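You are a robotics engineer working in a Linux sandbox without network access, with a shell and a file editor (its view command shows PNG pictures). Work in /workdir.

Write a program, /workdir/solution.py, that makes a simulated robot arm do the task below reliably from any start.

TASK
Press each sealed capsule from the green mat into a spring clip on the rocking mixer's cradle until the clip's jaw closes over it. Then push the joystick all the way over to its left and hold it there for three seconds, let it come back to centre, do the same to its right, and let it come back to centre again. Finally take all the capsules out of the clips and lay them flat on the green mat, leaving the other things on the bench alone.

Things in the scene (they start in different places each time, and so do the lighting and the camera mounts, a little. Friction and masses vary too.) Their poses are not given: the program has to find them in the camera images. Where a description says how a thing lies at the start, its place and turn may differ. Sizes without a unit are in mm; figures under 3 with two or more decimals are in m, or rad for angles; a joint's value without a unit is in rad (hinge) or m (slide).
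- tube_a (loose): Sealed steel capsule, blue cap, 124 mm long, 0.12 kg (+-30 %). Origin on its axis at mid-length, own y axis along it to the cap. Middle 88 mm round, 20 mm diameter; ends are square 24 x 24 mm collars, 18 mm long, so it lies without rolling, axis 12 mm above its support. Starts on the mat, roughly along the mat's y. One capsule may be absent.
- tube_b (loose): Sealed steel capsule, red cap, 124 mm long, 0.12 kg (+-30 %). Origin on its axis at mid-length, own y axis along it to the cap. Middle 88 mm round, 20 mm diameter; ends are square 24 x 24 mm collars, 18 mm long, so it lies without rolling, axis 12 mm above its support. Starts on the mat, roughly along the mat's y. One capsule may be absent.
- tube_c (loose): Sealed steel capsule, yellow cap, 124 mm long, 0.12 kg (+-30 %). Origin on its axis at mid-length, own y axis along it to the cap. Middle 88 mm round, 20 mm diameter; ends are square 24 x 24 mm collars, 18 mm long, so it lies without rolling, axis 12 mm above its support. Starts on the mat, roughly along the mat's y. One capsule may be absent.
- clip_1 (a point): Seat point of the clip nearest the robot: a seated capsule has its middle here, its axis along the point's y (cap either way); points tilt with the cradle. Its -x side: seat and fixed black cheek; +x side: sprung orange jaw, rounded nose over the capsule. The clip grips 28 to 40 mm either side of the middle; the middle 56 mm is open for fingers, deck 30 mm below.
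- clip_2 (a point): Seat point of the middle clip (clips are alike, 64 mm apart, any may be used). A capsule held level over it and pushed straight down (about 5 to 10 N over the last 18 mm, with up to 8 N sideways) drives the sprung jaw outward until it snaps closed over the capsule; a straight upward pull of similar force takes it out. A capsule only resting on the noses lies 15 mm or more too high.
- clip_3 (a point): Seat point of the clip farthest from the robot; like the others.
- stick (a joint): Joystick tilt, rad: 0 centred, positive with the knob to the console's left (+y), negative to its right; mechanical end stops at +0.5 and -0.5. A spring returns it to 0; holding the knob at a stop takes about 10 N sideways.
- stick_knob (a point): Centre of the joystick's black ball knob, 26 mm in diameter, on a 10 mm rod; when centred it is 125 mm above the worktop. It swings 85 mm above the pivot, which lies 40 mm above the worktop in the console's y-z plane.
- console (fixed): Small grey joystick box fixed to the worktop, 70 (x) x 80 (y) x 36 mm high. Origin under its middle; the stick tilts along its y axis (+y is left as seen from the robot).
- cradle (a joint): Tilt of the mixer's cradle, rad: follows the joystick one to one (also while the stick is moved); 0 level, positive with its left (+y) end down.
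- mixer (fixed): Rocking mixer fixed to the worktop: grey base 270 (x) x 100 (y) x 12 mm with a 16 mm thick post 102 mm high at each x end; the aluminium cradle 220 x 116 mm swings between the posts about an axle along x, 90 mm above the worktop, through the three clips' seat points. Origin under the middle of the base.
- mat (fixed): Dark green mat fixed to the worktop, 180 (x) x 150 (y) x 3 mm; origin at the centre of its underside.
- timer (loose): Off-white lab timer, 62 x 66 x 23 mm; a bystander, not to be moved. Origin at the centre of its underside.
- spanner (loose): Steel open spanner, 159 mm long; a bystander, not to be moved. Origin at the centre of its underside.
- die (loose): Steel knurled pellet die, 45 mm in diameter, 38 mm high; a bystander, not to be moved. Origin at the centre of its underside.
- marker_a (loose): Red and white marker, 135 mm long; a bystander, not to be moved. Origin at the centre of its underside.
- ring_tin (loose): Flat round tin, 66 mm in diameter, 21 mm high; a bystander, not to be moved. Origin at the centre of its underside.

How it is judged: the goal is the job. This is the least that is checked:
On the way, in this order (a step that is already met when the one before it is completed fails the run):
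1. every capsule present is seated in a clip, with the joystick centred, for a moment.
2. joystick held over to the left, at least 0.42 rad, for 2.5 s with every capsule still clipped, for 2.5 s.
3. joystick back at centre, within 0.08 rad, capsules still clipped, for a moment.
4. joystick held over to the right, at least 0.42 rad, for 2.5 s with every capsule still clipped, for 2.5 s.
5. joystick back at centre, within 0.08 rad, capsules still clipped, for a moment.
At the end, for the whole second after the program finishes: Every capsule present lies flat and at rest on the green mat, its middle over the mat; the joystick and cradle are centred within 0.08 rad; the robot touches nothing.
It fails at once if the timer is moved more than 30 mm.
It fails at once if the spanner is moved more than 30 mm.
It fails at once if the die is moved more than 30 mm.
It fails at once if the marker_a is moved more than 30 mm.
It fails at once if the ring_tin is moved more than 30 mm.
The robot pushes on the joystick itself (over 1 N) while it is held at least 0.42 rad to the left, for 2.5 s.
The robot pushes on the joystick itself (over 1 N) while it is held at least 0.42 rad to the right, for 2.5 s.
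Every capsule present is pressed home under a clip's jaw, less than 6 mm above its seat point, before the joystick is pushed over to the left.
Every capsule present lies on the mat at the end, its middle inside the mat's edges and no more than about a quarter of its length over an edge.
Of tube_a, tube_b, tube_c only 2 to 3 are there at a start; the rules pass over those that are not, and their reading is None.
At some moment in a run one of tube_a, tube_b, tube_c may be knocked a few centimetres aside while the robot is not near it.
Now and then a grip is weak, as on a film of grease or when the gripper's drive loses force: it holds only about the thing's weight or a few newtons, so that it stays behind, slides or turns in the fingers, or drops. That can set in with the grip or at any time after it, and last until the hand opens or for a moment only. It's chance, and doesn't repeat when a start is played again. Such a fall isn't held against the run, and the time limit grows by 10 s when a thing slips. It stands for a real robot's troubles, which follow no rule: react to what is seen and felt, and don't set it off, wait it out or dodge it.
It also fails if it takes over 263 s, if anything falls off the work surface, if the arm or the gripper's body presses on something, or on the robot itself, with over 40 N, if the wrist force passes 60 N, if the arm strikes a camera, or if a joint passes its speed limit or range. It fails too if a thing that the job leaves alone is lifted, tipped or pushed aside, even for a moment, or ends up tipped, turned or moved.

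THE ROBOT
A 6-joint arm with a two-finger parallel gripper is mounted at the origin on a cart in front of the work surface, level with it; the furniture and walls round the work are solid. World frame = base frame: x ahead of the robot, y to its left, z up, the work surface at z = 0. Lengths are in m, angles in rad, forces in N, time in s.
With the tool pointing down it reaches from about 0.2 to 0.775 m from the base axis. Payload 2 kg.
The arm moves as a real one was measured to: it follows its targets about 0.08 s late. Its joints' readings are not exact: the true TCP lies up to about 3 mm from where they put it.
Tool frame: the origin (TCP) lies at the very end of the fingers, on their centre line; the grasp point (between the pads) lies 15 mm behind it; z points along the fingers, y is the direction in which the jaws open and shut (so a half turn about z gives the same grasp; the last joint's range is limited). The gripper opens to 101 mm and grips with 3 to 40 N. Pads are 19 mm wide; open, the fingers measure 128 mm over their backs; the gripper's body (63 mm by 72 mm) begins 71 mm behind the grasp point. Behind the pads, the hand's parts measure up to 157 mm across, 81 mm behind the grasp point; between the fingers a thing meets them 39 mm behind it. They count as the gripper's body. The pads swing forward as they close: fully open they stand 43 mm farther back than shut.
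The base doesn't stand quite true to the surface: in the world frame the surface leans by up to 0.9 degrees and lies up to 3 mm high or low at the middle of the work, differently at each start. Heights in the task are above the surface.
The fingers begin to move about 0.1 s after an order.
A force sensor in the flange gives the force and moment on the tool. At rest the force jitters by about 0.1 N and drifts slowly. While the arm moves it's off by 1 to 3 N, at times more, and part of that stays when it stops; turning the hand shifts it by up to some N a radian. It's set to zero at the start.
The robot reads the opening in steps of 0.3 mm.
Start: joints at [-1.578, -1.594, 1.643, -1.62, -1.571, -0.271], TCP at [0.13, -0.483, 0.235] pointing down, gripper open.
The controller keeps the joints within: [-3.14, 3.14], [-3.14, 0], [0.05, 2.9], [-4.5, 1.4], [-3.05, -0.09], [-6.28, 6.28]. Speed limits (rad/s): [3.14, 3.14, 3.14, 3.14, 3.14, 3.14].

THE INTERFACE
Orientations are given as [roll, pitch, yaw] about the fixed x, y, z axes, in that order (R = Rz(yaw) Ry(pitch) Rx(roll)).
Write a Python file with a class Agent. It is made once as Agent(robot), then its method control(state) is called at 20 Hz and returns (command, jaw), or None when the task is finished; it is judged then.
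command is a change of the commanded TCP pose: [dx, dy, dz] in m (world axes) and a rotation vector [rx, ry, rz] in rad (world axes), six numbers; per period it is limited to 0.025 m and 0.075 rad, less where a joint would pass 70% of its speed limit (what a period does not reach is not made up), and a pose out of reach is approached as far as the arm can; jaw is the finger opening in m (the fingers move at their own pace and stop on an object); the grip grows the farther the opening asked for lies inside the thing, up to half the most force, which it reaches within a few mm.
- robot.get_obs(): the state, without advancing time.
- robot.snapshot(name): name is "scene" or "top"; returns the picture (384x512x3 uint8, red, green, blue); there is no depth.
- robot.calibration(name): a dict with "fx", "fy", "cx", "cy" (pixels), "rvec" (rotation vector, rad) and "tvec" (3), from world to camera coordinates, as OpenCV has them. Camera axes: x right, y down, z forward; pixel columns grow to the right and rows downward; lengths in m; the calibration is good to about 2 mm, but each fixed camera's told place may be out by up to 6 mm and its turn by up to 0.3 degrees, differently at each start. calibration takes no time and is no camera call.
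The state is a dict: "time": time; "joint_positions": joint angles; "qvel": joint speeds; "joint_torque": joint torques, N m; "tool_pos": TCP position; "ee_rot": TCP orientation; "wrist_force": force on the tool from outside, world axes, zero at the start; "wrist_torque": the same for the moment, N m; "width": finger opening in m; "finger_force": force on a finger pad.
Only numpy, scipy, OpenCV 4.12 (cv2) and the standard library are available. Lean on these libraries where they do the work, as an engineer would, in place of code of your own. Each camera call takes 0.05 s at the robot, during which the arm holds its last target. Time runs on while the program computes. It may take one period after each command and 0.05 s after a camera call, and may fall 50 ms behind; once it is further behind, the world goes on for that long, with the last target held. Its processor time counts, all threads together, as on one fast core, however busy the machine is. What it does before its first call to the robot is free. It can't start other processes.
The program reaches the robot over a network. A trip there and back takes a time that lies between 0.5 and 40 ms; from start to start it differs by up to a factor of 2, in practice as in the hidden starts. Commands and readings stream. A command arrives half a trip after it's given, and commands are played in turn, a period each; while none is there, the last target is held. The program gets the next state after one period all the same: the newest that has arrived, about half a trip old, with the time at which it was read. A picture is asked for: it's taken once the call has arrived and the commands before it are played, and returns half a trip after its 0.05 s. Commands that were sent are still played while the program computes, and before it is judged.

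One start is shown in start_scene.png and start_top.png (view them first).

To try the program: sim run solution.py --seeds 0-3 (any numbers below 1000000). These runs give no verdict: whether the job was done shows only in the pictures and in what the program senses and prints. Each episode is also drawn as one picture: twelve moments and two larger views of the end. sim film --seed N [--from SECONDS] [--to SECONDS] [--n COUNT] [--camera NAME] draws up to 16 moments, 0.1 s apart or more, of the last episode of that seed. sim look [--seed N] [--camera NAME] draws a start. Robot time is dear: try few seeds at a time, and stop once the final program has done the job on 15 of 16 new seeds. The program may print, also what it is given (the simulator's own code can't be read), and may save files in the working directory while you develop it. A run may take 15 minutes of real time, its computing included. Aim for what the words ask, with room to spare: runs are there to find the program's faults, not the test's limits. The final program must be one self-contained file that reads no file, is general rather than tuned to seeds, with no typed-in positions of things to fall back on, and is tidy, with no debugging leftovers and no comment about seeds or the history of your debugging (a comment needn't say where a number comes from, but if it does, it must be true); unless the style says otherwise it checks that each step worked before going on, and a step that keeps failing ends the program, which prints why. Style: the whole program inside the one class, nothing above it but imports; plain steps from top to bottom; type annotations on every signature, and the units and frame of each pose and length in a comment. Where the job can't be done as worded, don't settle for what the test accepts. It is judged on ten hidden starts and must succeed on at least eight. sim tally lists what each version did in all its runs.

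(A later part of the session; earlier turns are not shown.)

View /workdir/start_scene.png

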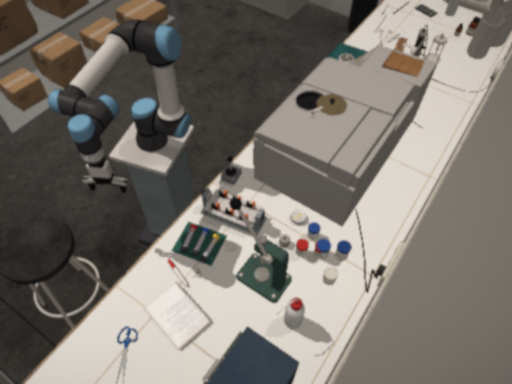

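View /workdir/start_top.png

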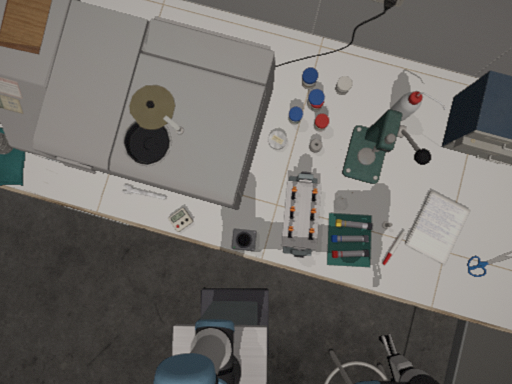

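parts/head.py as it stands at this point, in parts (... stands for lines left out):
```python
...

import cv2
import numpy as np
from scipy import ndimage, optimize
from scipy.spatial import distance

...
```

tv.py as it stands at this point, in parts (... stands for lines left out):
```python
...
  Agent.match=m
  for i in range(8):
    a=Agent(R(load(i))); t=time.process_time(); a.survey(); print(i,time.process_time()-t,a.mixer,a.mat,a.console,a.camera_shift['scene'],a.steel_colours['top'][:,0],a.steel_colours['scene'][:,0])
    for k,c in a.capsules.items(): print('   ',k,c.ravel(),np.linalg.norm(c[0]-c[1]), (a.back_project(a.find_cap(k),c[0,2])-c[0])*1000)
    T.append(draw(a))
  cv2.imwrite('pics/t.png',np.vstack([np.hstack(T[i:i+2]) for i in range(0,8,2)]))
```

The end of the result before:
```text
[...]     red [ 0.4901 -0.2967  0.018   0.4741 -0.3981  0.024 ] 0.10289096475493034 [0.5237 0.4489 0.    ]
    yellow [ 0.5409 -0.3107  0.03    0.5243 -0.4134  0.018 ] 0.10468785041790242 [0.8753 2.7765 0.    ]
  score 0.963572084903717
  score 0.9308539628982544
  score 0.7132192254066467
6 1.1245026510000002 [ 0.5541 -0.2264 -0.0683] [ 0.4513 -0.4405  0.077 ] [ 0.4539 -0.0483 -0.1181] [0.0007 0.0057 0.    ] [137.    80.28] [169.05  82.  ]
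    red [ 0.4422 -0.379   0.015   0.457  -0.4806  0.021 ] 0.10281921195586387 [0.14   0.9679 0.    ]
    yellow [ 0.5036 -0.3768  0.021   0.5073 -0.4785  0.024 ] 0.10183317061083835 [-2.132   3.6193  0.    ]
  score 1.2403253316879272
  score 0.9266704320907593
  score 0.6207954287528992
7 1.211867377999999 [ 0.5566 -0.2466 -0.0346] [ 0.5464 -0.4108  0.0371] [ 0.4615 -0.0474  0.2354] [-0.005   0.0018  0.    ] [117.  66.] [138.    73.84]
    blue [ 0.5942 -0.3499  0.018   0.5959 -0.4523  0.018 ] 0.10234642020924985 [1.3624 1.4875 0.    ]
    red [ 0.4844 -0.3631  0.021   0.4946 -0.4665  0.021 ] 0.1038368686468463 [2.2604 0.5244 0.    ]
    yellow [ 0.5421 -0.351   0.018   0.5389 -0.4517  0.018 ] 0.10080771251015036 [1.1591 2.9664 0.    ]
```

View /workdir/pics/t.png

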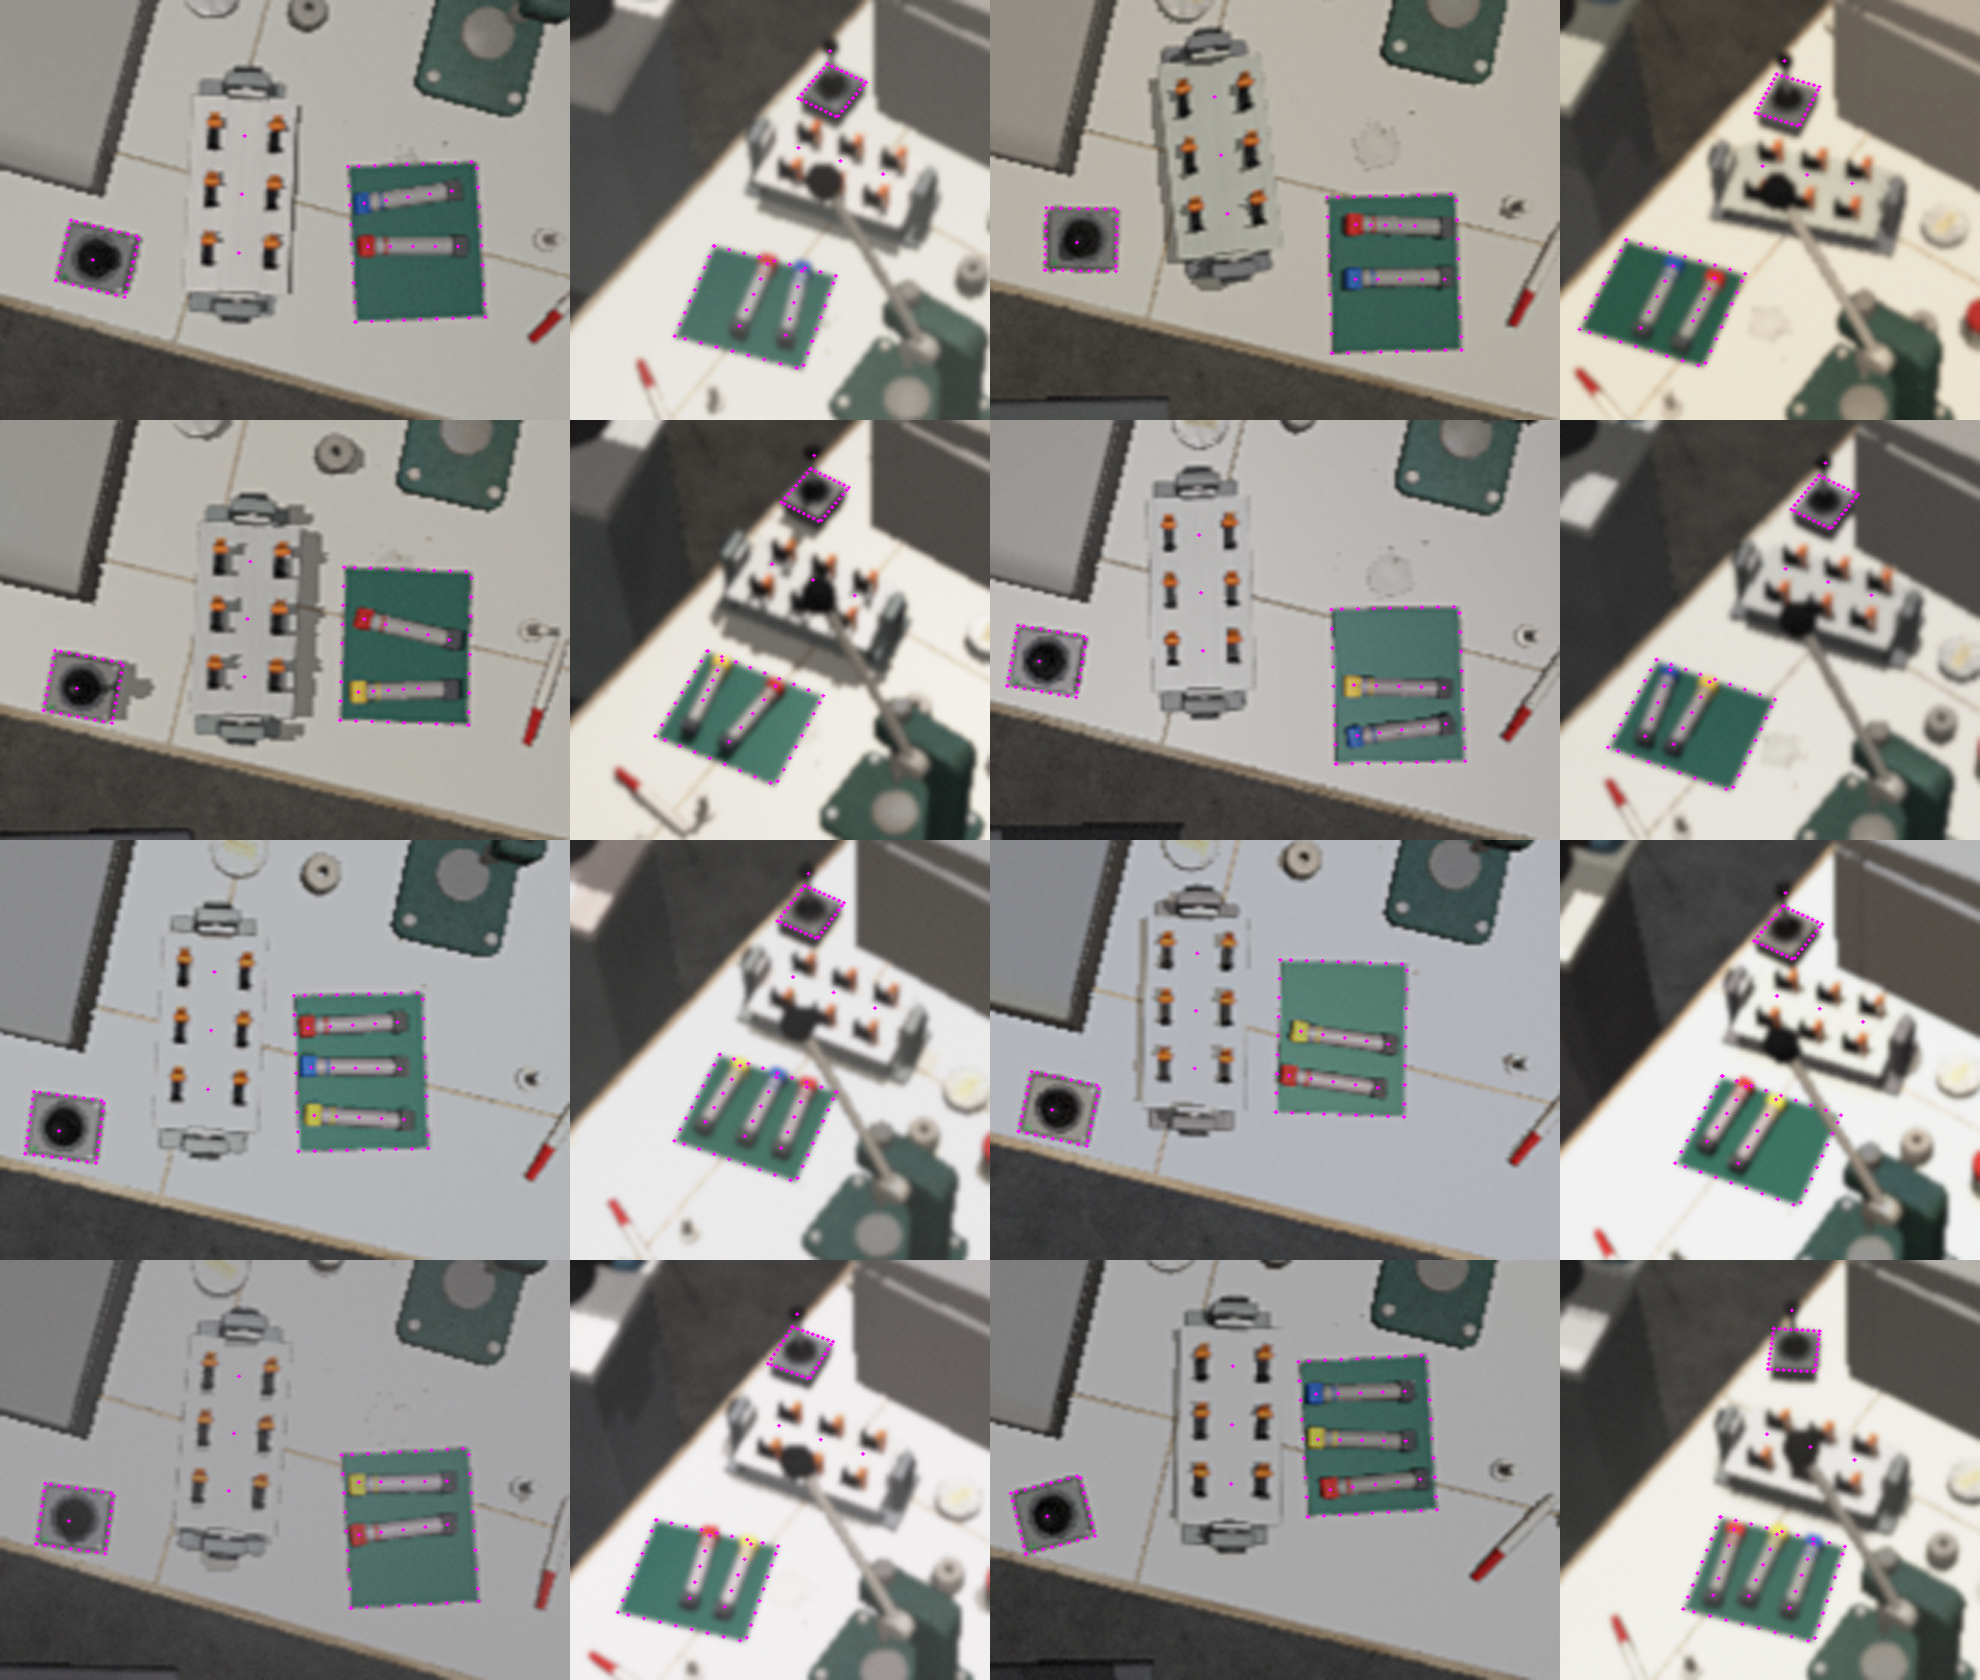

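```bash
cd /workdir; python3 - <<'E'
s=open('parts/vision.py').read()
a=s.index("        corners = self.MAT_SIZE / 2"); b=s.index("        self.capsules = self.find_capsules(list")
s=s[:a]+'''        for camera, picture in self.pictures.items():
            rows, columns, points = self.patch(camera, np.append(self.mat[:2], self.MAT_Z), 45)
            beyond = (abs(self.to_frame(self.mat, points)) - self.MAT_SIZE / 2).max(axis=1)  # m past the edge
            seen = picture[rows, columns]
            grey = np.ptp(seen, axis=1) < 0.15 * seen.max(axis=1)
            self.steel_colours[camera] = np.percentile(seen[grey & (beyond < -0.006)], [55, 8], axis=0)
            mat_colour = np.median(seen[~grey & (beyond < 0)], axis=0)
            worktop_colour = np.median(seen[abs(beyond - 0.012) < 0.004], axis=0)
            painted = mat_colour + np.outer(special.ndtr(beyond / self.BLUR), worktop_colour - mat_colour)
            self.empty_bench[camera] = picture.copy()
            self.empty_bench[camera][rows, columns] = np.where(beyond[:, None] < 0.010, painted, seen)

'''+s[b:]
a=s.index("        # Top camera: which way"); b=s.index("    def part_evidence")
s=s[:a]+'''        # Top camera: which way the capsule runs from its cap.
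        cap = self.back_project("top", cap_pixel, self.DECK_Z)
        spans = np.arange(0.070, 0.116, 0.003)[:, None, None]       # m, as seen from above
        tails = (cap + spans * self.unit(np.radians(np.arange(0, 360, 3)))).reshape(-1, 3)
        guesses = np.stack(np.broadcast_arrays(cap, tails), axis=1)
        scores = self.capsule_score("top", evidence["top"], guesses) * np.linalg.norm(tails - cap, axis=1)
        ends = self.project("top", self.refine_capsule(guesses[scores.argmax()]))

        # Scene camera: how high each end is on its line of sight. Level wins a near tie.
        levels = np.arange(0.012, 0.140, 0.004)                     # m above the worktop
        heights = np.stack(np.meshgrid(levels, levels), axis=-1).reshape(-1, 2)
        guesses = self.back_project("top", ends, heights)
        stretch = abs(np.linalg.norm(guesses[:, 0] - guesses[:, 1], axis=1) - self.COLLAR_SPAN)
        scores = self.capsule_score("scene", evidence["scene"], guesses)
        best = heights[(scores - 60 * np.ptp(heights, axis=1) - 500 * stretch).argmax()]
        return self.back_project("top", ends, self.LYING_Z if best.max() < 0.035 else best)

    def refine_capsule(self, guess: np.ndarray) -> np.ndarray:
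        """Fits a drawn capsule to the top picture, keeping the height of the level guess."""
        middle, span = guess.mean(axis=0), guess[0] - guess[1]
        rows, columns, points = self.patch("top", middle, 24)
        seen, bench = self.pictures["top"][rows, columns], self.empty_bench["top"][rows, columns]

        def misfit(fit: np.ndarray) -> np.ndarray:
            local = self.to_frame(fit[:3], points) * [self.COLLAR_SPAN / fit[3], 1]
            inside = self.PART_HALVES - abs(local[:, None] - self.PART_CENTRES)
            cover = special.ndtr(inside / self.BLUR).prod(axis=2)
            rest = seen - bench * (1 - cover.sum(axis=1, keepdims=True))
            return (rest - cover @ np.linalg.lstsq(cover, rest, rcond=None)[0]).ravel()

        start = [middle[0], middle[1], self.yaw_of(span), np.linalg.norm(span)]     # flat pose, span
        fit = optimize.least_squares(misfit, start, x_scale=[1, 1, 20, 1], ftol=1e-4, max_nfev=12).x
        return self.from_frame(fit[:3], [[fit[3] / 2, 0], [-fit[3] / 2, 0]], middle[2])

'''+s[b:]
a=s.index("        # m, capsule frame: each part's start"); b=s.index("    @staticmethod\n    def hue_mask")
s=s[:a]+'''        samples = []
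        for image, centre, half, count in zip(evidence, self.PART_CENTRES, self.PART_HALVES, (3, 12, 3)):
            spots = np.stack(np.meshgrid(np.linspace(-0.9, 0.9, count), np.linspace(-0.9, 0.9, 4)), axis=-1)
            points = middle[:, None] + (centre + half * spots.reshape(-1, 2)) @ axes
            samples.append(self.sample(camera, image, points))
        return np.hstack(samples).mean(axis=1)

'''+s[b:]
a=s.index("    def back_project"); b=s.index("    def sample")
s=s[:a]+'''    def back_project(self, camera: str, pixels: np.ndarray, z: float | np.ndarray) -> np.ndarray:
        """Bench-frame points at height z (m) behind pixels (column, row)."""
        rays = np.insert(pixels, 2, 1, axis=-1) @ np.linalg.inv(self.cameras[camera]).T
        place = self.camera_place[camera]
        return place + rays * ((z - place[2]) / rays[..., 2])[..., None]

    def patch(self, camera: str, centre: np.ndarray, half: int) -> tuple[np.ndarray, np.ndarray, np.ndarray]:
        """Rows and columns of the pixels round a bench-frame point, and their points at its height."""
        column, row = self.project(camera, centre).astype(int)
        height, width = self.pictures[camera].shape[:2]
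        rows, columns = np.mgrid[max(row - half, 0):min(row + half, height),
                                 max(column - half, 0):min(column + half, width)].reshape(2, -1)
        return rows, columns, self.back_project(camera, np.c_[columns, rows], centre[2])

'''+s[b:]
s=s.replace("self.back_project(pixels.reshape",'self.back_project("top", pixels.reshape')
s=s.replace("(points + self.camera_shift[camera] - self","(points - self")
s=s.replace('''        self.camera_shift["scene"][:2] = (self.find_mat("scene") - self.mat)[:2]''','''        self.camera_place["scene"][:2] -= (self.find_mat("scene") - self.mat)[:2]   # both now agree''')
open('parts/vision.py','w').write(s)
s=open('parts/head.py').read()
s=s.replace("ndimage, optimize","ndimage, optimize, special")
s=s.replace("    MAT_SIZE","""    PART_CENTRES = np.array([[0.053, 0], [0, 0], [-0.053, 0]])  # m, along and across it: cap, body, collar
    PART_HALVES = np.array([[0.009, 0.012], [0.044, 0.010], [0.009, 0.012]])    # m: half their sizes
    BLUR = 0.0025                           # m on the bench: softness of an edge in the pictures
    MAT_SIZE""",1)
open('parts/head.py','w').write(s)
E
cat parts/head.py parts/init0.py parts/vision.py > vis.py; sed -i "s/a.back_project(a/a.back_project('top',a/" tv.py; python3 tv.py | grep -v score
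cat > parts/exp1.py <<'E'

    def control(s, st):
        s.st=st
        if s.g is None: s.pos=st['tool_pos'].copy(); s.head=st['ee_rot'][2]+np.pi/2; s.jaw=.1; s.g=s.job(); s.log=[]; s.tag=''
        s.log.append((s.tag,st,s.pos.copy()))
        r=next(s.g,None)
        if r is None:
            import pickle; pickle.dump(s.log,open('data/log.pkl','wb'))
        return r
    def step(s,p,h=None):
        h=s.head if h is None else h
        c=np.r_[p-s.pos,0,0,h-s.head]; s.pos=np.array(p); s.head=h
        yield c,s.jaw
    def move(s,p,h=None,v=.25):
        h=s.head if h is None else h; p0,h0=s.pos.copy(),s.head
        n=int(max(np.linalg.norm(p-p0)/v,abs(h-h0)/.9,.3)/.05)+1
        for u in (1-np.cos(np.linspace(0,np.pi,n+1)[1:]))/2: yield from s.step(p0+u*(p-p0),h0+u*(h-h0))
    def wait(s,t):
        for _ in range(int(t/.05)): yield from s.step(s.pos)
    def touch(s,tag,d,L,th=5,v=.008):
        yield from s.wait(.4); s.tag=tag; f0=s.st['wrist_force'].copy()
        for _ in range(int(L/v/.05)):
            yield from s.step(s.pos+d*v*.05)
            f=s.st['wrist_force']-f0
            if -f@d>th or np.linalg.norm(f)>th+12: break
        yield from s.wait(.4)
        print(tag,s.to_frame(s.mixer,s.st['tool_pos']),s.st['tool_pos'][2],s.st['wrist_force']-f0)
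        p=s.st['tool_pos'].copy()
        yield from s.move(s.pos-d*.004,v=.01); s.tag=''
        return p
    def job(s):
        s.survey(); s.jaw=0; M=s.mixer; h=M[2]; D=np.array([0,0,-1.]);X=s.unit(h);Y=s.unit(h+np.pi/2)
        yield from s.wait(.1); print('t',s.st['time'])
        yield from s.move(s.from_frame(M,[-.064,0],.17),h)
        yield from s.move(s.from_frame(M,[-.064,0],.075),v=.08)
        p=yield from s.touch('deck',D,.03); z=p[2]
        yield from s.move(s.from_frame(M,[-.072,0],z+.02))
        a=yield from s.touch('near',-X,.04)
        yield from s.move(s.from_frame(M,[.072,0],z+.02),v=.1)
        b=yield from s.touch('far',X,.04)
        x=s.to_frame(M,(a+b)/2)[0]
        yield from s.move(s.from_frame(M,[x-.016,0],z+.015),v=.1)
        a=yield from s.touch('left',Y,.04)
        b=yield from s.touch('right',-Y,.06)
        y=s.to_frame(M,(a+b)/2)[1]
        off=x*X+y*Y+[0,0,z-.06]; print('off',off)
        yield from s.move(s.pos+[0,0,.07])
        c=list(s.capsules.values())[0]; m=c.mean(0)+off; hh=s.yaw_of(c[0]-c[1])-np.pi/2
        s.jaw=.036
        yield from s.move(m+[0,0,.13],hh); yield from s.move(m+[0,0,-.005],v=.08)
        p=yield from s.touch('mat',D,.03)
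        yield from s.move(p+[0,0,.006]); s.jaw=.01; s.tag='grip'; yield from s.wait(1); s.tag=''
        dz=s.pos[2]
        yield from s.move(m+[0,0,.13]); q=s.from_frame(M,[.001,0],.09-.01)+off
        yield from s.move(q+[0,0,.06],h); yield from s.move(q+[0,0,.03]); yield from s.wait(.3)
        import pickle; pickle.dump([s.robot.snapshot(n) for n in s.cameras],open('data/im.pkl','wb'))
        yield from s.touch('press',D,.04,17,.012)
        s.tag='pull'; yield from s.move(q+[0,0,.04],v=.02); s.tag=''
        yield from s.move(q+[0,0,.0],v=.02); s.jaw=.036; yield from s.wait(.6)
        yield from s.move(q+[0,0,.05]); s.jaw=0; yield from s.wait(.6);yield from s.move(q+[0,0,.028])
        yield from s.touch('tamp',D,.02,15)
        yield from s.move(q+[0,0,.09])
        yield from s.move(s.from_frame(s.console,[-.02,-.12],.17)+off,s.console[2]+np.pi/2)
        yield from s.move(s.from_frame(s.console,[0,-.04],.17)+off)
        yield from s.move(s.from_frame(s.console,[0,-.04],.108)+off,v=.08)
        p=yield from s.touch('stick',s.unit(s.console[2]+np.pi/2),.07,18,.02)
        print(s.to_frame(s.console,p-off))
        yield from s.move(s.from_frame(s.console,[0,-.04],.108)+off,v=.05)
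E
cat vis.py parts/exp1.py > e1.py; sim run e1.py --seeds 0
cat > pl.py <<'E'
import pickle,numpy as np,sys
np.set_printoptions(precision=1,suppress=True,linewidth=200)
L=pickle.load(open('data/log.pkl','rb'))
try:
 import matplotlib; matplotlib.use('Agg'); import matplotlib.pyplot as P
except Exception as e: print(e); P=None
tags=list(dict.fromkeys(t for t,_,_ in L if t))
for t in tags:
    S=[(s,p) for k,s,p in L if k==t]; print(t)
    sel=S[::2] if t in('press','pull','stick') else S if t=='grip' else S[:1]+S[-23:-9]
    for s,p in sel: print(' %.2f'%s['time'],s['tool_pos']*1e3,(p-s['tool_pos'])*1e3,s['wrist_force'],'%.1f %.1f'%(s['width']*1e3,s['finger_force']))
E
python3 pl.py
```

```text
0 1.1328156520000001 [ 0.5503 -0.2107 -0.0512] [ 0.4994 -0.4182  0.0401] [ 0.479  -0.0506 -0.2361] [0. 0. 0.] [136.  73.] [145.35  76.16]
    blue [ 0.5433 -0.354   0.015   0.5584 -0.4597  0.015 ] 0.10679779223019617 [0.1771 0.5571 0.    ]
    red [ 0.494  -0.3583  0.015   0.4945 -0.4662  0.015 ] 0.1079467641066556 [0.0653 0.4091 0.    ]
1 1.1562330050000003 [ 0.5592 -0.2153  0.0884] [ 0.4214 -0.4186  0.0073] [ 0.4687 -0.0589 -0.0376] [0. 0. 0.] [124.75  68.  ] [135.   68.2]
    blue [ 0.4179 -0.3703  0.015   0.4175 -0.476   0.015 ] 0.10575011046286797 [-0.7893  1.7962  0.    ]
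    red [ 0.4797 -0.3714  0.015   0.4753 -0.4777  0.015 ] 0.10629488024459671 [-1.0299  0.717   0.    ]
2 1.1295433310000003 [ 0.5251 -0.2296 -0.0826] [ 0.491  -0.4197 -0.0658] [ 0.4547 -0.0416 -0.2127] [0. 0. 0.] [136.45  71.  ] [147.  64.]
    red [ 0.5237 -0.3692  0.015   0.4951 -0.4746  0.015 ] 0.10919662846440413 [-0.5988  0.1254  0.    ]
    yellow [ 0.4387 -0.3601  0.015   0.4389 -0.4688  0.015 ] 0.10860399791476635 [0.9842 1.207  0.    ]
3 1.1347099840000006 [ 0.5512 -0.1905  0.0168] [ 0.445  -0.4219  0.009 ] [ 0.4777 -0.0148 -0.1796] [0. 0. 0.] [126.  70.] [132.6   58.56]
    blue [ 0.3841 -0.3688  0.015   0.3987 -0.4747  0.015 ] 0.10691218451052552 [2.535  0.9276 0.    ]
    yellow [ 0.4437 -0.3672  0.015   0.4396 -0.4734  0.015 ] 0.10629203145346283 [1.6299 1.381  0.    ]
4 1.198662261 [ 0.5576 -0.1968 -0.0899] [ 0.5072 -0.3729 -0.0106] [ 0.456  -0.0312 -0.1643] [0. 0. 0.] [144.  79.] [147.    77.16]
    blue [ 0.5152 -0.3108  0.015   0.5109 -0.4174  0.015 ] 0.10665927514080595 [0.144 1.096 0.   ]
    red [ 0.5613 -0.3109  0.015   0.5632 -0.4182  0.015 ] 0.10732389413697487 [-0.9053 -0.4149  0.    ]
    yellow [ 0.4594 -0.3147  0.015   0.449  -0.42    0.015 ] 0.10588957629421246 [0.8089 0.2657 0.    ]
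5 1.1425468089999997 [ 0.5633 -0.1882 -0.0452] [ 0.5335 -0.3616 -0.0558] [ 0.4574 -0.0301 -0.2285] [0. 0. 0.] [143.85  81.16] [155.   73.2]
    red [ 0.4906 -0.2955  0.015   0.4728 -0.4013  0.015 ] 0.10723949593678553 [ 0.1113 -1.027   0.    ]
    yellow [ 0.5409 -0.3115  0.015   0.5235 -0.4153  0.015 ] 0.10522453948265535 [1.5413 1.9312 0.    ]
6 1.1404810630000002 [ 0.5541 -0.2264 -0.0683] [ 0.4513 -0.4405  0.077 ] [ 0.4539 -0.0483 -0.1181] [0. 0. 0.] [137.    80.28] [168.  82.]
    red [ 0.4425 -0.3771  0.015   0.4583 -0.484   0.015 ] 0.10800559187171663 [-0.125  -0.8852  0.    ]
    yellow [ 0.5013 -0.376   0.015   0.5069 -0.4829  0.015 ] 0.10699200729142946 [0.1949 1.9133 0.    ]
7 1.1729748539999996 [ 0.5566 -0.2466 -0.0346] [ 0.5464 -0.4108  0.0371] [ 0.4615 -0.0474  0.2354] [0. 0. 0.] [117.  66.] [138.    73.84]
    blue [ 0.5953 -0.3495  0.015   0.5966 -0.4552  0.015 ] 0.10577875456063315 [0.5226 0.5586 0.    ]
    red [ 0.4859 -0.3629  0.015   0.4943 -0.47    0.015 ] 0.10740277943829209 [ 0.7528 -0.685   0.    ]
    yellow [ 0.5441 -0.3498  0.015   0.5385 -0.4547  0.015 ] 0.10505262858621453 [-0.6786  1.3479  0.    ]
seed 0: ran (57.64 s, 1.16 s of it while the program computed)
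  peaks (forces smoothed over 0.04 s; joint_speed as a share of its limit): {'wrist_N': 30.95, 'joint_speed': 0.46}
  printed:
    t 1.3667
    deck [-0.06386231 -0.00034581] 0.0630494706762148 [-5.73200308  2.46393316 15.10035052]
    near [-9.86197593e-02  2.93863014e-05] 0.08326560120966109 [ 9.98558252 -1.61051379 -4.88986608]
    far [ 8.93007503e-02 -4.60079933e-05] 0.08297078058207816 [-11.81915823   1.94986926   5.50608483]
    left [-0.02069277  0.01534299] 0.07825305732724941 [-0.77686774 -7.75921452 -0.17303928]
    right [-0.0207145 -0.0181405] 0.0777876254164846 [-0.71159246  7.2667244   0.51738721]
    off [-0.00472503 -0.00115825  0.00304947]
    mat [ 0.0059583  -0.19726606] 0.001103544258256232 [-4.90724717  4.2818766  12.40743632]
    press [-0.00351783 -0.00189195] 0.08278466230581277 [-9.75124146  3.24931404 23.86941069]
    tamp [-0.00289136 -0.00152613] 0.10272320972543963 [-4.02728637  4.71257879 21.08456064]
    stick [-0.08162263  0.17126646] 0.11017920964390311 [ -5.83742538 -26.22166371 -14.52787479]
    [-0.0005874   0.01656453]
seed 0 drawn, picture: /workdir/pics/film_9_0.png
1 run
No module named 'matplotlib'
deck
 4.87 [ 486.4 -207.5   75. ] [-0.   0.  -0.4] [ 1.5 -0.6  0.7] -0.0 0.0
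 6.17 [ 486.4 -207.5   64.9] [ 0.  -0.  -0.7] [ 1.5 -0.2  0.3] -0.0 0.0
 6.22 [ 486.4 -207.5   64.5] [ 0.  -0.  -0.7] [ 1.8 -0.8  0.2] -0.0 0.0
 6.27 [ 486.4 -207.5   64.1] [-0.   0.  -0.7] [ 1.6 -0.8 -0.1] -0.0 0.0
 6.32 [ 486.4 -207.5   63.7] [-0.   0.  -0.7] [ 1.7 -0.4  0.2] -0.0 0.0
 6.37 [ 486.4 -207.5   63.3] [ 0.  -0.  -0.7] [ 1.6 -0.3  0.9] -0.0 0.5
 6.42 [ 486.5 -207.7   63.1] [-0.   0.2 -0.9] [-1.7  0.   9.5] 0.0 4.7
 6.47 [ 486.5 -207.8   63. ] [-0.1  0.3 -0.8] [-4.1  1.8 16.2] 0.0 7.9
 6.52 [ 486.5 -207.8   63. ] [-0.1  0.3 -0.8] [-4.4  1.9 16.3] 0.0 8.0
 6.57 [ 486.5 -207.8   63. ] [-0.1  0.4 -0.8] [-4.3  1.7 15.7] 0.0 7.8
 6.62 [ 486.5 -207.8   63.1] [-0.1  0.4 -0.9] [-4.2  2.2 15.8] 0.0 7.7
 6.67 [ 486.5 -207.8   63.1] [-0.1  0.4 -0.9] [-4.3  1.7 15.6] 0.0 7.7
 6.72 [ 486.5 -207.8   63.1] [-0.1  0.4 -0.9] [-4.5  1.8 15.6] 0.0 7.7
 6.77 [ 486.5 -207.8   63. ] [-0.1  0.4 -0.8] [-4.2  1.8 15.7] 0.0 7.7
 6.82 [ 486.5 -207.8   63. ] [-0.1  0.4 -0.8] [-4.1  2.  15.5] 0.0 7.7
near
 8.02 [ 478.4 -207.1   83.1] [-0.4  0.  -0. ] [ 2.3 -0.4 -0.4] -0.0 0.0
 11.12 [ 453.9 -205.8   83.1] [-0.7  0.  -0. ] [ 1.5 -0.8 -0.5] -0.0 0.0
 11.17 [ 453.5 -205.8   83. ] [-0.7  0.   0. ] [ 1.4 -0.5 -0.5] -0.0 0.0
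 11.22 [ 453.1 -205.8   83.1] [-0.7  0.  -0. ] [ 1.4 -0.3 -1. ] -0.0 0.0
 11.27 [ 452.7 -205.7   83. ] [-0.7  0.   0. ] [ 1.5 -0.5 -0.3] -0.0 0.0
 11.32 [ 452.3 -205.7   83. ] [-0.7  0.   0. ] [ 1.4 -0.8 -0.5] -0.0 0.0
 11.37 [ 452.1 -205.7   83.1] [-0.8  0.  -0. ] [ 4.3 -0.9 -1.8] -0.0 1.5
 11.42 [ 452.  -205.7   83.1] [-1.1  0.  -0.1] [ 7.9 -1.7 -3.7] -0.0 3.2
 11.47 [ 451.9 -205.7   83.2] [-1.   0.  -0.2] [10.7 -1.7 -5.2] -0.0 4.6
 11.52 [ 451.9 -205.7   83.3] [-1.   0.  -0.2] [11.7 -1.8 -5.4] -0.0 5.0
 11.57 [ 451.9 -205.7   83.3] [-1.   0.  -0.2] [12.  -1.7 -5.5] -0.0 5.1
 11.62 [ 451.9 -205.7   83.3] [-1.   0.  -0.2] [11.8 -1.7 -5.5] -0.0 5.1
 11.67 [ 451.9 -205.7   83.3] [-1.   0.  -0.2] [11.8 -1.9 -5.2] -0.0 5.1
 11.72 [ 451.9 -205.7   83.3] [-1.   0.  -0.2] [11.8 -1.7 -5.4] -0.0 5.1
 11.77 [ 451.9 -205.7   83.3] [-1.   0.  -0.2] [11.9 -1.8 -5.4] -0.0 5.1
far
 14.37 [ 622.3 -214.4   83. ] [ 0.4 -0.   0. ] [ 0.6 -0.   0.1] -0.0 0.0
 16.37 [ 638.  -215.2   83.1] [ 0.7 -0.  -0. ] [ 0.8 -0.7  0.3] -0.0 0.0
 16.42 [ 638.4 -215.3   83. ] [ 0.7 -0.   0. ] [ 0.9 -0.8 -0. ] -0.0 0.0
 16.47 [ 638.8 -215.3   83.1] [ 0.7 -0.  -0. ] [ 1.  -0.5 -0. ] -0.0 0.0
 16.52 [ 639.1 -215.3   83. ] [ 0.7 -0.   0. ] [-0.3  0.1  0.8] -0.0 0.8
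 16.57 [ 639.3 -215.3   83. ] [ 0.9 -0.   0.1] [-3.7  0.7  2.5] -0.0 2.7
 16.62 [ 639.4 -215.3   83. ] [ 1.2 -0.1  0.1] [-7.3  1.   4.3] -0.0 4.4
 16.67 [ 639.5 -215.3   82.9] [ 1.2 -0.   0.1] [-10.5   1.8   5.9] -0.0 6.0
 16.72 [ 639.5 -215.4   83. ] [ 1.1 -0.   0.1] [-11.4   2.1   6.3] -0.0 6.4
 16.77 [ 639.5 -215.4   83. ] [ 1.1 -0.   0.1] [-11.4   1.6   5.8] -0.0 6.3
 16.82 [ 639.5 -215.4   83. ] [ 1.1 -0.   0.1] [-11.1   1.9   5.7] -0.0 6.3
 16.87 [ 639.5 -215.4   83. ] [ 1.1 -0.   0.1] [-11.2   1.9   5.6] -0.0 6.3
 16.92 [ 639.5 -215.4   83. ] [ 1.1 -0.   0.1] [-11.2   1.8   5.9] -0.0 6.3
 16.97 [ 639.5 -215.4   83. ] [ 1.1 -0.   0.1] [-11.3   1.7   5.6] -0.0 6.3
 17.02 [ 639.5 -215.4   83. ] [ 1.1 -0.   0.1] [-11.1   1.9   5.6] -0.0 6.3
left
 19.02 [ 529.7 -209.6   78. ] [0.  0.4 0. ] [ 1.9 -0.6 -0.3] -0.0 0.0
 20.72 [ 530.4 -196.4   78. ] [0.  0.7 0. ] [ 2.  -0.7 -0.2] -0.0 0.0
 20.77 [ 530.4 -196.    78.1] [ 0.   0.7 -0. ] [ 1.6 -0.6  0.1] -0.0 0.0
 20.82 [ 530.4 -195.6   78.1] [ 0.   0.7 -0. ] [ 1.6 -0.8  0.1] -0.0 0.0
 20.87 [ 530.4 -195.2   78. ] [0.  0.7 0. ] [ 1.6 -0.8 -0. ] -0.0 0.0
 20.92 [ 530.5 -194.9   78.1] [ 0.   0.8 -0. ] [ 1.  -2.4 -0.4] -0.0 0.8
 20.97 [ 530.5 -194.7   78.1] [ 0.1  1.  -0.1] [ 1.3 -4.2 -0.6] -0.0 1.6
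 21.02 [ 530.5 -194.5   78.1] [ 0.1  1.2 -0.1] [ 0.9 -5.7 -0.2] -0.0 2.5
 21.07 [ 530.5 -194.4   78.2] [ 0.1  1.1 -0.2] [ 0.9 -7.6 -0.5] -0.0 3.3
 21.12 [ 530.5 -194.3   78.2] [ 0.1  1.  -0.2] [ 0.8 -7.8 -0.7] -0.0 3.5
 21.17 [ 530.5 -194.4   78.3] [ 0.1  1.  -0.2] [ 0.8 -8.  -0.5] -0.0 3.5
 21.22 [ 530.5 -194.4   78.3] [ 0.1  1.1 -0.2] [ 1.2 -8.2 -0.4] -0.0 3.5
 21.27 [ 530.5 -194.4   78.3] [ 0.1  1.1 -0.2] [ 0.9 -7.8 -0.4] -0.0 3.5
 21.32 [ 530.5 -194.4   78.3] [ 0.1  1.1 -0.2] [ 0.9 -7.8 -0.9] -0.0 3.5
 21.37 [ 530.5 -194.4   78.3] [ 0.1  1.1 -0.2] [ 0.9 -7.9 -0.5] -0.0 3.5
right
 22.27 [ 530.3 -197.3   78. ] [-0.  -0.4  0. ] [1.8 0.1 0.4] -0.0 0.0
 25.87 [ 528.9 -225.8   78.1] [-0.  -0.7 -0. ] [1.5 0.1 0.3] -0.0 0.0
 25.92 [ 528.9 -226.2   78. ] [-0.  -0.7  0. ] [1.7 0.2 0. ] -0.0 0.0
 25.97 [ 528.8 -226.6   78. ] [-0.  -0.7  0. ] [ 1.5 -0.2  0.6] -0.0 0.0
 26.02 [ 528.8 -227.    78. ] [-0.  -0.7  0. ] [1.6 0.3 0.6] -0.0 0.1
 26.07 [ 528.8 -227.3   78. ] [-0.  -0.8  0. ] [1.6 1.8 1.1] -0.0 0.9
 26.12 [ 528.8 -227.5   78. ] [-0.  -1.   0.1] [1.5 3.4 0.9] -0.0 1.7
 26.17 [ 528.8 -227.6   77.9] [-0.  -1.2  0.1] [1.3 5.1 0.9] -0.0 2.5
 26.22 [ 528.7 -227.8   77.9] [-0.  -1.1  0.2] [1.1 6.8 0.7] -0.0 3.3
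 26.27 [ 528.7 -227.8   77.8] [ 0.  -1.1  0.2] [1.2 7.1 0.8] -0.0 3.5
 26.32 [ 528.7 -227.8   77.8] [ 0.  -1.1  0.3] [1.2 7.1 0.7] -0.0 3.5
 26.37 [ 528.7 -227.8   77.8] [ 0.  -1.1  0.3] [1.2 7.  0.8] -0.0 3.5
 26.42 [ 528.7 -227.8   77.8] [ 0.  -1.1  0.3] [1.3 7.1 0.7] -0.0 3.5
 26.47 [ 528.7 -227.8   77.8] [ 0.  -1.1  0.3] [1.4 7.1 0.8] -0.0 3.4
 26.52 [ 528.7 -227.8   77.8] [-0.  -1.1  0.3] [1.  7.2 0.7] -0.0 3.4
mat
 30.17 [ 546.1 -408.    13. ] [-0.   0.  -0.4] [0.8 0.4 0.4] 36.1 0.0
 31.47 [ 546.1 -408.     2.9] [ 0.  -0.  -0.7] [0.3 0.4 0.5] 36.1 0.0
 31.52 [ 546.1 -408.     2.5] [ 0.  -0.  -0.7] [0.5 0.1 0.6] 36.1 0.0
 31.57 [ 546.1 -408.     2.1] [-0.  -0.  -0.7] [ 0.5 -0.   0.7] 36.1 0.0
 31.62 [ 546.1 -408.     1.7] [ 0.  -0.  -0.7] [ 0.4 -0.2  0.7] 36.1 0.0
 31.67 [ 546.1 -408.     1.3] [-0.  -0.  -0.7] [0.6 0.1 0.7] 36.1 0.1
 31.72 [ 546.2 -408.     1.1] [-0.   0.  -0.9] [-2.3  3.2  9. ] 36.1 4.3
 31.77 [ 546.2 -408.     1.1] [-0.1  0.  -0.8] [-4.   4.8 13.3] 36.1 6.4
 31.82 [ 546.2 -408.     1.1] [-0.1  0.  -0.8] [-4.1  4.8 13.5] 36.1 6.4
 31.87 [ 546.2 -408.     1.1] [-0.1  0.  -0.8] [-4.2  4.6 12.9] 36.1 6.2
 31.92 [ 546.2 -408.1    1.1] [-0.1  0.  -0.9] [-4.2  4.8 12.9] 36.1 6.1
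 31.97 [ 546.2 -408.     1.1] [-0.1  0.  -0.8] [-4.2  4.5 12.7] 36.1 6.1
 32.02 [ 546.2 -408.1    1.1] [-0.1  0.  -0.9] [-4.1  4.5 12.9] 36.1 6.1
 32.07 [ 546.2 -408.1    1.1] [-0.1  0.  -0.9] [-4.   4.6 12.7] 36.1 6.1
 32.12 [ 546.2 -408.1    1.1] [-0.1  0.  -0.9] [-4.2  4.8 12.7] 36.1 6.1
grip
 32.92 [ 546.2 -408.1    6.9] [-0.   0.   0.2] [ 0.1 -0.1  0.1] 36.1 0.0
 32.97 [ 546.2 -408.1    7.1] [-0.  0.  0.] [ 0.1 -0.1 -0. ] 36.1 0.0
 33.02 [ 546.2 -408.1    7.1] [-0.  0. -0.] [-0.1  0.  -0.1] 32.1 0.0
 33.07 [ 546.2 -408.1    7.1] [-0.  0. -0.] [ 0.2  0.2 -0. ] 25.6 0.0
 33.12 [ 546.2 -408.1    7.1] [-0.  0. -0.] [-2.   0.6  6.9] 19.6 6.2
 33.17 [ 546.3 -408.2    7.3] [-0.1  0.1 -0.2] [0.5 0.2 1.4] 18.7 17.8
 33.22 [ 546.3 -408.2    7.3] [-0.1  0.1 -0.2] [0.5 0.4 2.1] 18.7 17.8
 33.27 [ 546.3 -408.2    7.3] [-0.1  0.1 -0.2] [0.5 0.  1.7] 18.7 17.8
 33.32 [ 546.3 -408.2    7.3] [-0.1  0.1 -0.2] [ 0.4 -0.   1.9] 18.7 17.8
 33.37 [ 546.3 -408.2    7.3] [-0.1  0.1 -0.2] [0.4 0.1 1.8] 18.7 17.8
 33.42 [ 546.3 -408.2    7.3] [-0.1  0.1 -0.2] [0.5 0.2 1.7] 18.7 17.8
 33.47 [ 546.3 -408.2    7.3] [-0.1  0.1 -0.2] [0.2 0.1 2.1] 18.7 17.8
 33.52 [ 546.3 -408.2    7.3] [-0.1  0.1 -0.2] [0.5 0.2 1.5] 18.7 17.8
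 33.57 [ 546.3 -408.2    7.3] [-0.1  0.1 -0.2] [0.5 0.4 1.7] 18.7 17.8
 33.62 [ 546.3 -408.2    7.3] [-0.1  0.1 -0.2] [0.4 0.2 1.6] 18.7 17.8
 33.67 [ 546.3 -408.2    7.3] [-0.1  0.1 -0.2] [0.5 0.1 1.9] 18.7 17.8
 33.72 [ 546.3 -408.2    7.3] [-0.1  0.1 -0.2] [0.7 0.3 1.8] 18.7 17.8
 33.77 [ 546.3 -408.2    7.3] [-0.1  0.1 -0.2] [0.5 0.3 1.7] 18.7 17.8
 33.82 [ 546.3 -408.2    7.3] [-0.1  0.1 -0.2] [0.5 0.2 1.7] 18.7 17.8
 33.87 [ 546.3 -408.2    7.3] [-0.1  0.1 -0.2] [0.2 0.3 1.7] 18.7 17.8
press
 36.38 [ 546.6 -211.9  112.9] [ 0.1 -0.  -0.5] [ 1.4 -0.4 -0.7] 18.7 17.6
 36.48 [ 546.6 -211.9  112.2] [ 0.  -0.  -0.9] [ 1.7 -0.3 -0.7] 18.7 17.6
 36.58 [ 546.6 -211.9  110.9] [ 0.1 -0.  -0.9] [ 1.7 -0.3 -0.2] 18.7 17.6
 36.68 [ 546.6 -211.9  109.7] [ 0.1 -0.  -0.9] [ 1.4 -0.4 -0.9] 18.7 17.6
 36.78 [ 546.5 -211.9  108.5] [ 0.1 -0.  -0.9] [ 1.4 -0.3 -0.6] 18.7 17.6
 36.88 [ 546.5 -211.9  107.3] [ 0.1 -0.  -0.9] [ 1.8  0.  -0.5] 18.7 17.6
 36.98 [ 546.6 -211.9  106.2] [ 0.1 -0.  -0.9] [ 2.1 -0.3 -0.2] 18.7 17.6
 37.08 [ 546.6 -212.   105. ] [ 0.   0.1 -1. ] [ 1.4 -1.4 -0. ] 18.7 17.7
 37.18 [ 546.6 -212.1  103.9] [ 0.   0.2 -1. ] [ 1.6 -2.2  0.5] 18.7 17.7
 37.28 [ 546.6 -212.3  102.7] [ 0.   0.4 -1.1] [ 1.1 -3.5  0.6] 18.7 17.8
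 37.38 [ 546.5 -212.3  101.5] [ 0.1  0.4 -1.1] [ 0.5 -2.9  2.2] 18.7 17.9
 37.48 [ 546.2 -212.4  100.5] [ 0.4  0.4 -1.3] [-5.9 -1.7  8.9] 18.7 18.6
 37.58 [ 546.1 -212.4   99.4] [ 0.6  0.4 -1.3] [-6.4 -1.3  6.9] 18.7 18.5
 37.68 [ 545.9 -212.3   98. ] [ 0.7  0.3 -1.1] [-7.4 -1.1  5.9] 18.7 18.3
 37.78 [ 545.8 -212.2   96.6] [ 0.8  0.2 -1. ] [-7.4 -0.8  4.7] 18.7 18.2
 37.88 [ 545.7 -212.1   95.3] [ 0.9  0.1 -0.8] [-8.  -0.4  3.7] 18.7 18.1
 37.98 [ 545.6 -212.    94. ] [ 1.   0.1 -0.7] [-7.3 -0.3  2.1] 18.7 18.0
 38.08 [ 545.6 -212.    92.7] [ 1.1  0.  -0.6] [-7.7 -0.   1.5] 18.7 17.9
 38.18 [ 545.5 -211.9   91.4] [ 1.1 -0.  -0.5] [-7.2 -0.6  0.7] 18.7 17.8
 38.28 [ 545.5 -211.9   90.1] [ 1.1 -0.  -0.5] [-6.5 -0.3 -0.7] 18.7 17.8
 38.38 [ 545.5 -211.9   88.9] [ 1.1 -0.  -0.4] [-6.2 -1.  -0.5] 18.7 17.7
 38.48 [ 545.5 -212.    87.7] [ 1.1  0.  -0.4] [-5.9 -0.8 -1.5] 18.7 17.6
 38.58 [ 545.6 -212.    86.5] [ 1.   0.1 -0.4] [-5.6 -1.5 -1.8] 18.7 17.7
 38.68 [ 545.6 -212.1   85.3] [ 1.   0.2 -0.5] [-4.4 -1.9 -2.1] 18.7 17.7
 38.78 [ 545.9 -212.2   84.2] [ 0.7  0.3 -0.6] [-1.7 -2.9 -1.7] 18.7 17.8
 38.88 [ 546.3 -212.3   83.3] [ 0.3  0.3 -0.9] [-0.1 -2.7  2.3] 18.7 18.2
 38.98 [ 546.6 -212.4   82.9] [ 0.   0.4 -1.7] [-5.3  1.7 17.7] 18.7 19.7
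 39.08 [ 546.7 -212.5   82.8] [-0.1  0.5 -1.5] [-8.4  3.1 24.2] 18.7 20.4
 39.18 [ 546.7 -212.5   82.8] [-0.1  0.5 -1.5] [-8.5  3.  23.7] 18.7 20.4
 39.28 [ 546.7 -212.4   82.8] [-0.1  0.5 -1.5] [-8.7  3.  23.5] 18.7 20.3
 39.38 [ 546.7 -212.4   82.8] [-0.1  0.5 -1.5] [-8.3  2.9 23.4] 18.7 20.3
 39.48 [ 546.7 -212.4   82.8] [-0.1  0.5 -1.1] [-7.8  2.7 21.7] 18.7 20.1
 39.58 [ 546.6 -212.4   83. ] [-0.   0.4 -0.1] [-4.1  0.4 11. ] 18.7 19.0
 39.68 [ 546.4 -212.3   83.4] [0.2 0.3 0.8] [-0.1 -2.  -1.6] 18.7 17.7
 39.78 [ 546.1 -212.2   84. ] [0.5 0.2 1.1] [-1.4 -3.1 -5. ] 18.7 18.0
pull
 39.88 [ 545.8 -212.1   84.5] [0.8 0.2 0.8] [-2.2 -2.9 -5.8] 18.7 18.1
 39.98 [ 545.7 -212.1   84.7] [0.9 0.2 1.2] [-2.5 -2.8 -6.5] 18.7 18.2
 40.08 [ 545.5 -212.1   85.1] [1.1 0.1 1.7] [-3.9 -3.  -7.4] 18.7 18.3
 40.18 [ 545.5 -212.    86.2] [1.1 0.1 2.2] [-4.  -2.2 -7. ] 18.7 18.3
 40.28 [ 545.4 -211.9   87.7] [ 1.2 -0.   2.5] [-5.3 -1.3 -5.8] 18.7 18.4
 40.38 [ 545.4 -211.8   89.7] [ 1.3 -0.1  2.9] [-6.  -0.5 -5.1] 18.7 18.5
 40.48 [ 545.4 -211.8   92.1] [ 1.3 -0.2  3.1] [-6.3 -0.4 -3.5] 18.7 18.6
 40.58 [ 545.4 -211.8   94.9] [ 1.2 -0.1  3.1] [-6.2  0.1 -2.4] 18.7 18.8
 40.68 [ 545.6 -212.    98. ] [1.  0.  3.1] [-5.3 -1.6 -0.4] 18.7 19.0
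 40.78 [ 546.  -212.2  101.3] [0.6 0.2 2.9] [ 0.5 -2.7 -2.2] 18.7 18.8
 40.88 [ 546.5 -212.2  104.6] [0.1 0.2 2.7] [ 0.9 -1.5 -1.3] 18.7 18.8
 40.98 [ 546.5 -212.   107.7] [0.1 0.  2.6] [ 1.6 -0.7 -1.9] 18.7 18.8
 41.08 [ 546.6 -211.9  110.6] [ 0.1 -0.   2.5] [ 1.6 -0.2 -1.2] 18.7 18.8
 41.18 [ 546.6 -211.9  113.5] [ 0.1 -0.   2.3] [ 1.9 -0.5 -1.7] 18.7 18.8
 41.28 [ 546.6 -211.9  116. ] [ 0.1 -0.   2. ] [ 2.  -0.5 -1.7] 18.7 18.8
 41.38 [ 546.6 -211.9  118.3] [ 0.  -0.   1.7] [ 2.  -0.5 -1.7] 18.7 18.8
 41.48 [ 546.6 -211.9  120.1] [ 0.  -0.   1.3] [ 1.8  0.5 -1.8] 18.7 18.8
 41.58 [ 546.6 -211.9  121.5] [ 0. -0.  1.] [ 1.8 -0.2 -1.5] 18.7 18.8
 41.68 [ 546.6 -211.9  122.4] [ 0.1 -0.   0.5] [ 1.2  0.1 -1.6] 18.7 18.8
tamp
 45.88 [ 546.6 -212.   111. ] [-0.   0.  -0.4] [ 1.4 -0.4  0.5] -0.0 0.0
 46.83 [ 546.6 -211.9  103.7] [-0.  -0.  -0.7] [ 1.7 -0.4  0.6] -0.0 0.0
 46.88 [ 546.6 -211.9  103.3] [-0.  -0.  -0.7] [1.7 0.2 2.6] 0.0 1.2
 46.93 [ 546.8 -212.   103.2] [-0.2  0.  -0.9] [1.6 1.2 6.8] 0.0 3.1
 46.98 [ 547. -212.  103.] [-0.3  0.1 -1.2] [ 0.8  2.  10.3] 0.0 5.0
 47.03 [ 547.1 -212.   102.9] [-0.5  0.1 -1.5] [-0.   2.7 14. ] 0.0 6.8
 47.08 [ 547.2 -212.1  102.8] [-0.6  0.1 -1.8] [-1.1  3.3 17.8] 0.0 8.7
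 47.13 [ 547.3 -212.1  102.7] [-0.7  0.2 -1.7] [-1.6  4.2 21.1] 0.0 10.4
 47.18 [ 547.4 -212.1  102.7] [-0.8  0.2 -1.7] [-2.1  4.6 21.8] 0.0 10.6
 47.23 [ 547.4 -212.1  102.7] [-0.8  0.2 -1.7] [-2.2  4.4 21.5] 0.0 10.4
 47.28 [ 547.4 -212.1  102.7] [-0.8  0.2 -1.7] [-1.9  4.4 21.4] 0.0 10.4
 47.33 [ 547.4 -212.1  102.7] [-0.8  0.2 -1.7] [-2.1  4.2 21.4] 0.0 10.3
 47.38 [ 547.4 -212.1  102.7] [-0.8  0.2 -1.7] [-2.1  4.4 21.2] 0.0 10.3
 47.43 [ 547.4 -212.1  102.7] [-0.8  0.2 -1.7] [-1.9  4.2 21.2] 0.0 10.3
 47.48 [ 547.4 -212.1  102.7] [-0.8  0.2 -1.7] [-2.3  4.3 21.4] 0.0 10.3
stick
 51.38 [464.9 -90.6 111. ] [0.2 0.9 0. ] [-6.3 -2.4  0.3] -0.0 0.0
 51.48 [465.3 -89.3 111. ] [0.4 1.6 0. ] [-6.  -1.4 -0.1] -0.0 0.0
 51.58 [465.7 -87.4 111. ] [0.4 1.6 0. ] [-5.6 -1.9  0.3] -0.0 0.0
 51.68 [466.2 -85.5 111. ] [0.4 1.6 0. ] [-6.2 -2.1  0.2] -0.0 0.0
 51.78 [466.6 -83.5 111. ] [0.4 1.6 0. ] [-5.7 -2.1  0. ] -0.0 0.0
 51.88 [467.1 -81.6 111.1] [ 0.4  1.6 -0. ] [-6.3 -2.2 -0.3] -0.0 0.0
 51.98 [467.6 -79.6 111.1] [ 0.4  1.6 -0. ] [-6.5 -2.3 -0. ] -0.0 0.0
 52.08 [468.1 -77.7 111. ] [ 0.4  1.6 -0. ] [-6.3 -2.1 -0.2] -0.0 0.0
 52.18 [468.5 -75.8 111.1] [ 0.4  1.7 -0. ] [-6.2 -2.6  0. ] -0.0 0.3
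 52.28 [469.  -73.9 111.1] [ 0.4  1.7 -0.1] [-6.3 -3.4  0.5] -0.0 0.5
 52.38 [469.5 -72.  111.1] [ 0.4  1.8 -0.1] [-6.9 -3.9  1. ] -0.0 0.7
 52.48 [470.  -70.1 111.2] [ 0.4  1.8 -0.1] [-6.4 -4.4  1.8] -0.0 0.9
 52.58 [470.4 -68.2 111.2] [ 0.4  1.9 -0.1] [-6.6 -4.3  1.9] -0.0 1.0
 52.68 [470.9 -66.3 111.2] [ 0.4  1.9 -0.2] [-6.7 -4.7  2. ] -0.0 1.2
 52.78 [471.4 -64.4 111.2] [ 0.4  2.  -0.2] [-6.8 -4.5  2.3] -0.0 1.4
 52.88 [471.8 -62.5 111.2] [ 0.4  2.  -0.2] [-7.3 -5.1  3.4] -0.0 1.6
 52.98 [472.3 -60.6 111.2] [ 0.4  2.1 -0.2] [-7.5 -5.7  2.9] -0.0 1.7
 53.08 [472.7 -58.7 111.2] [ 0.4  2.1 -0.2] [-7.6 -5.6  2. ] -0.0 1.9
 53.18 [473.1 -56.8 111.1] [ 0.5  2.1 -0.1] [-7.2 -6.   0.8] -0.0 2.2
 53.28 [473.5 -54.9 111.1] [ 0.5  2.2 -0. ] [-6.6 -7.5 -1.1] -0.0 2.4
 53.38 [473.9 -53.  111. ] [0.6 2.3 0.1] [-7.  -7.5 -3.7] -0.0 2.8
 53.48 [474.3 -51.2 110.8] [0.7 2.3 0.2] [-6.1 -9.2 -5.7] -0.0 3.3
 53.58 [474.7 -49.3 110.7] [0.7 2.4 0.3] [-6.4 -9.6 -7.4] -0.0 3.6
 53.68 [475.1 -47.5 110.7] [0.8 2.5 0.4] [ -6.3 -10.7  -7.7] -0.0 4.0
 53.78 [475.5 -45.6 110.6] [0.9 2.6 0.5] [ -6.9 -11.4  -8.4] -0.0 4.4
 53.88 [475.9 -43.7 110.5] [1.  2.7 0.5] [ -6.8 -12.2  -9.2] -0.0 4.9
 53.98 [476.3 -41.9 110.5] [1.1 2.8 0.6] [ -7.5 -13.1 -10.2] -0.0 5.4
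 54.08 [476.6 -40.1 110.4] [1.2 2.9 0.7] [ -7.2 -13.9 -11.2] -0.0 5.9
 54.18 [477.  -38.3 110.3] [1.3 3.  0.8] [ -8.1 -15.5 -11.9] -0.0 6.5
 54.28 [477.4 -36.5 110.2] [1.4 3.2 0.8] [ -7.9 -16.6 -13. ] -0.0 7.1
 54.38 [477.6 -35.6 110.2] [1.4 3.3 0.9] [-11.1 -27.4 -14.5] 0.0 12.9
 54.48 [477.6 -35.5 110.2] [1.4 3.2 0.9] [-11.5 -28.9 -14.1] 0.0 13.7
 54.58 [477.6 -35.5 110.2] [1.4 3.2 0.9] [-11.7 -28.4 -13.9] 0.0 13.6
 54.68 [477.6 -35.5 110.2] [1.4 3.2 0.9] [-11.4 -28.5 -14. ] 0.0 13.6
 54.78 [477.6 -35.5 110.2] [1.4 3.1 0.9] [-11.5 -28.4 -13.9] 0.0 13.5
 54.88 [477.6 -35.7 110.2] [1.2 2.4 0.9] [-11.2 -26.7 -13.8] 0.0 12.6
 54.98 [477.5 -36.  110.2] [0.9 1.4 0.9] [ -9.6 -20.6 -13.5] 0.0 9.6
 55.08 [477.4 -36.5 110.2] [0.8 0.7 0.9] [ -8.5 -14.9 -12.1] -0.0 6.7
 55.18 [477.2 -37.2 110.3] [0.8 1.  0.7] [ -8.9 -13.7  -9.5] -0.0 6.0
```

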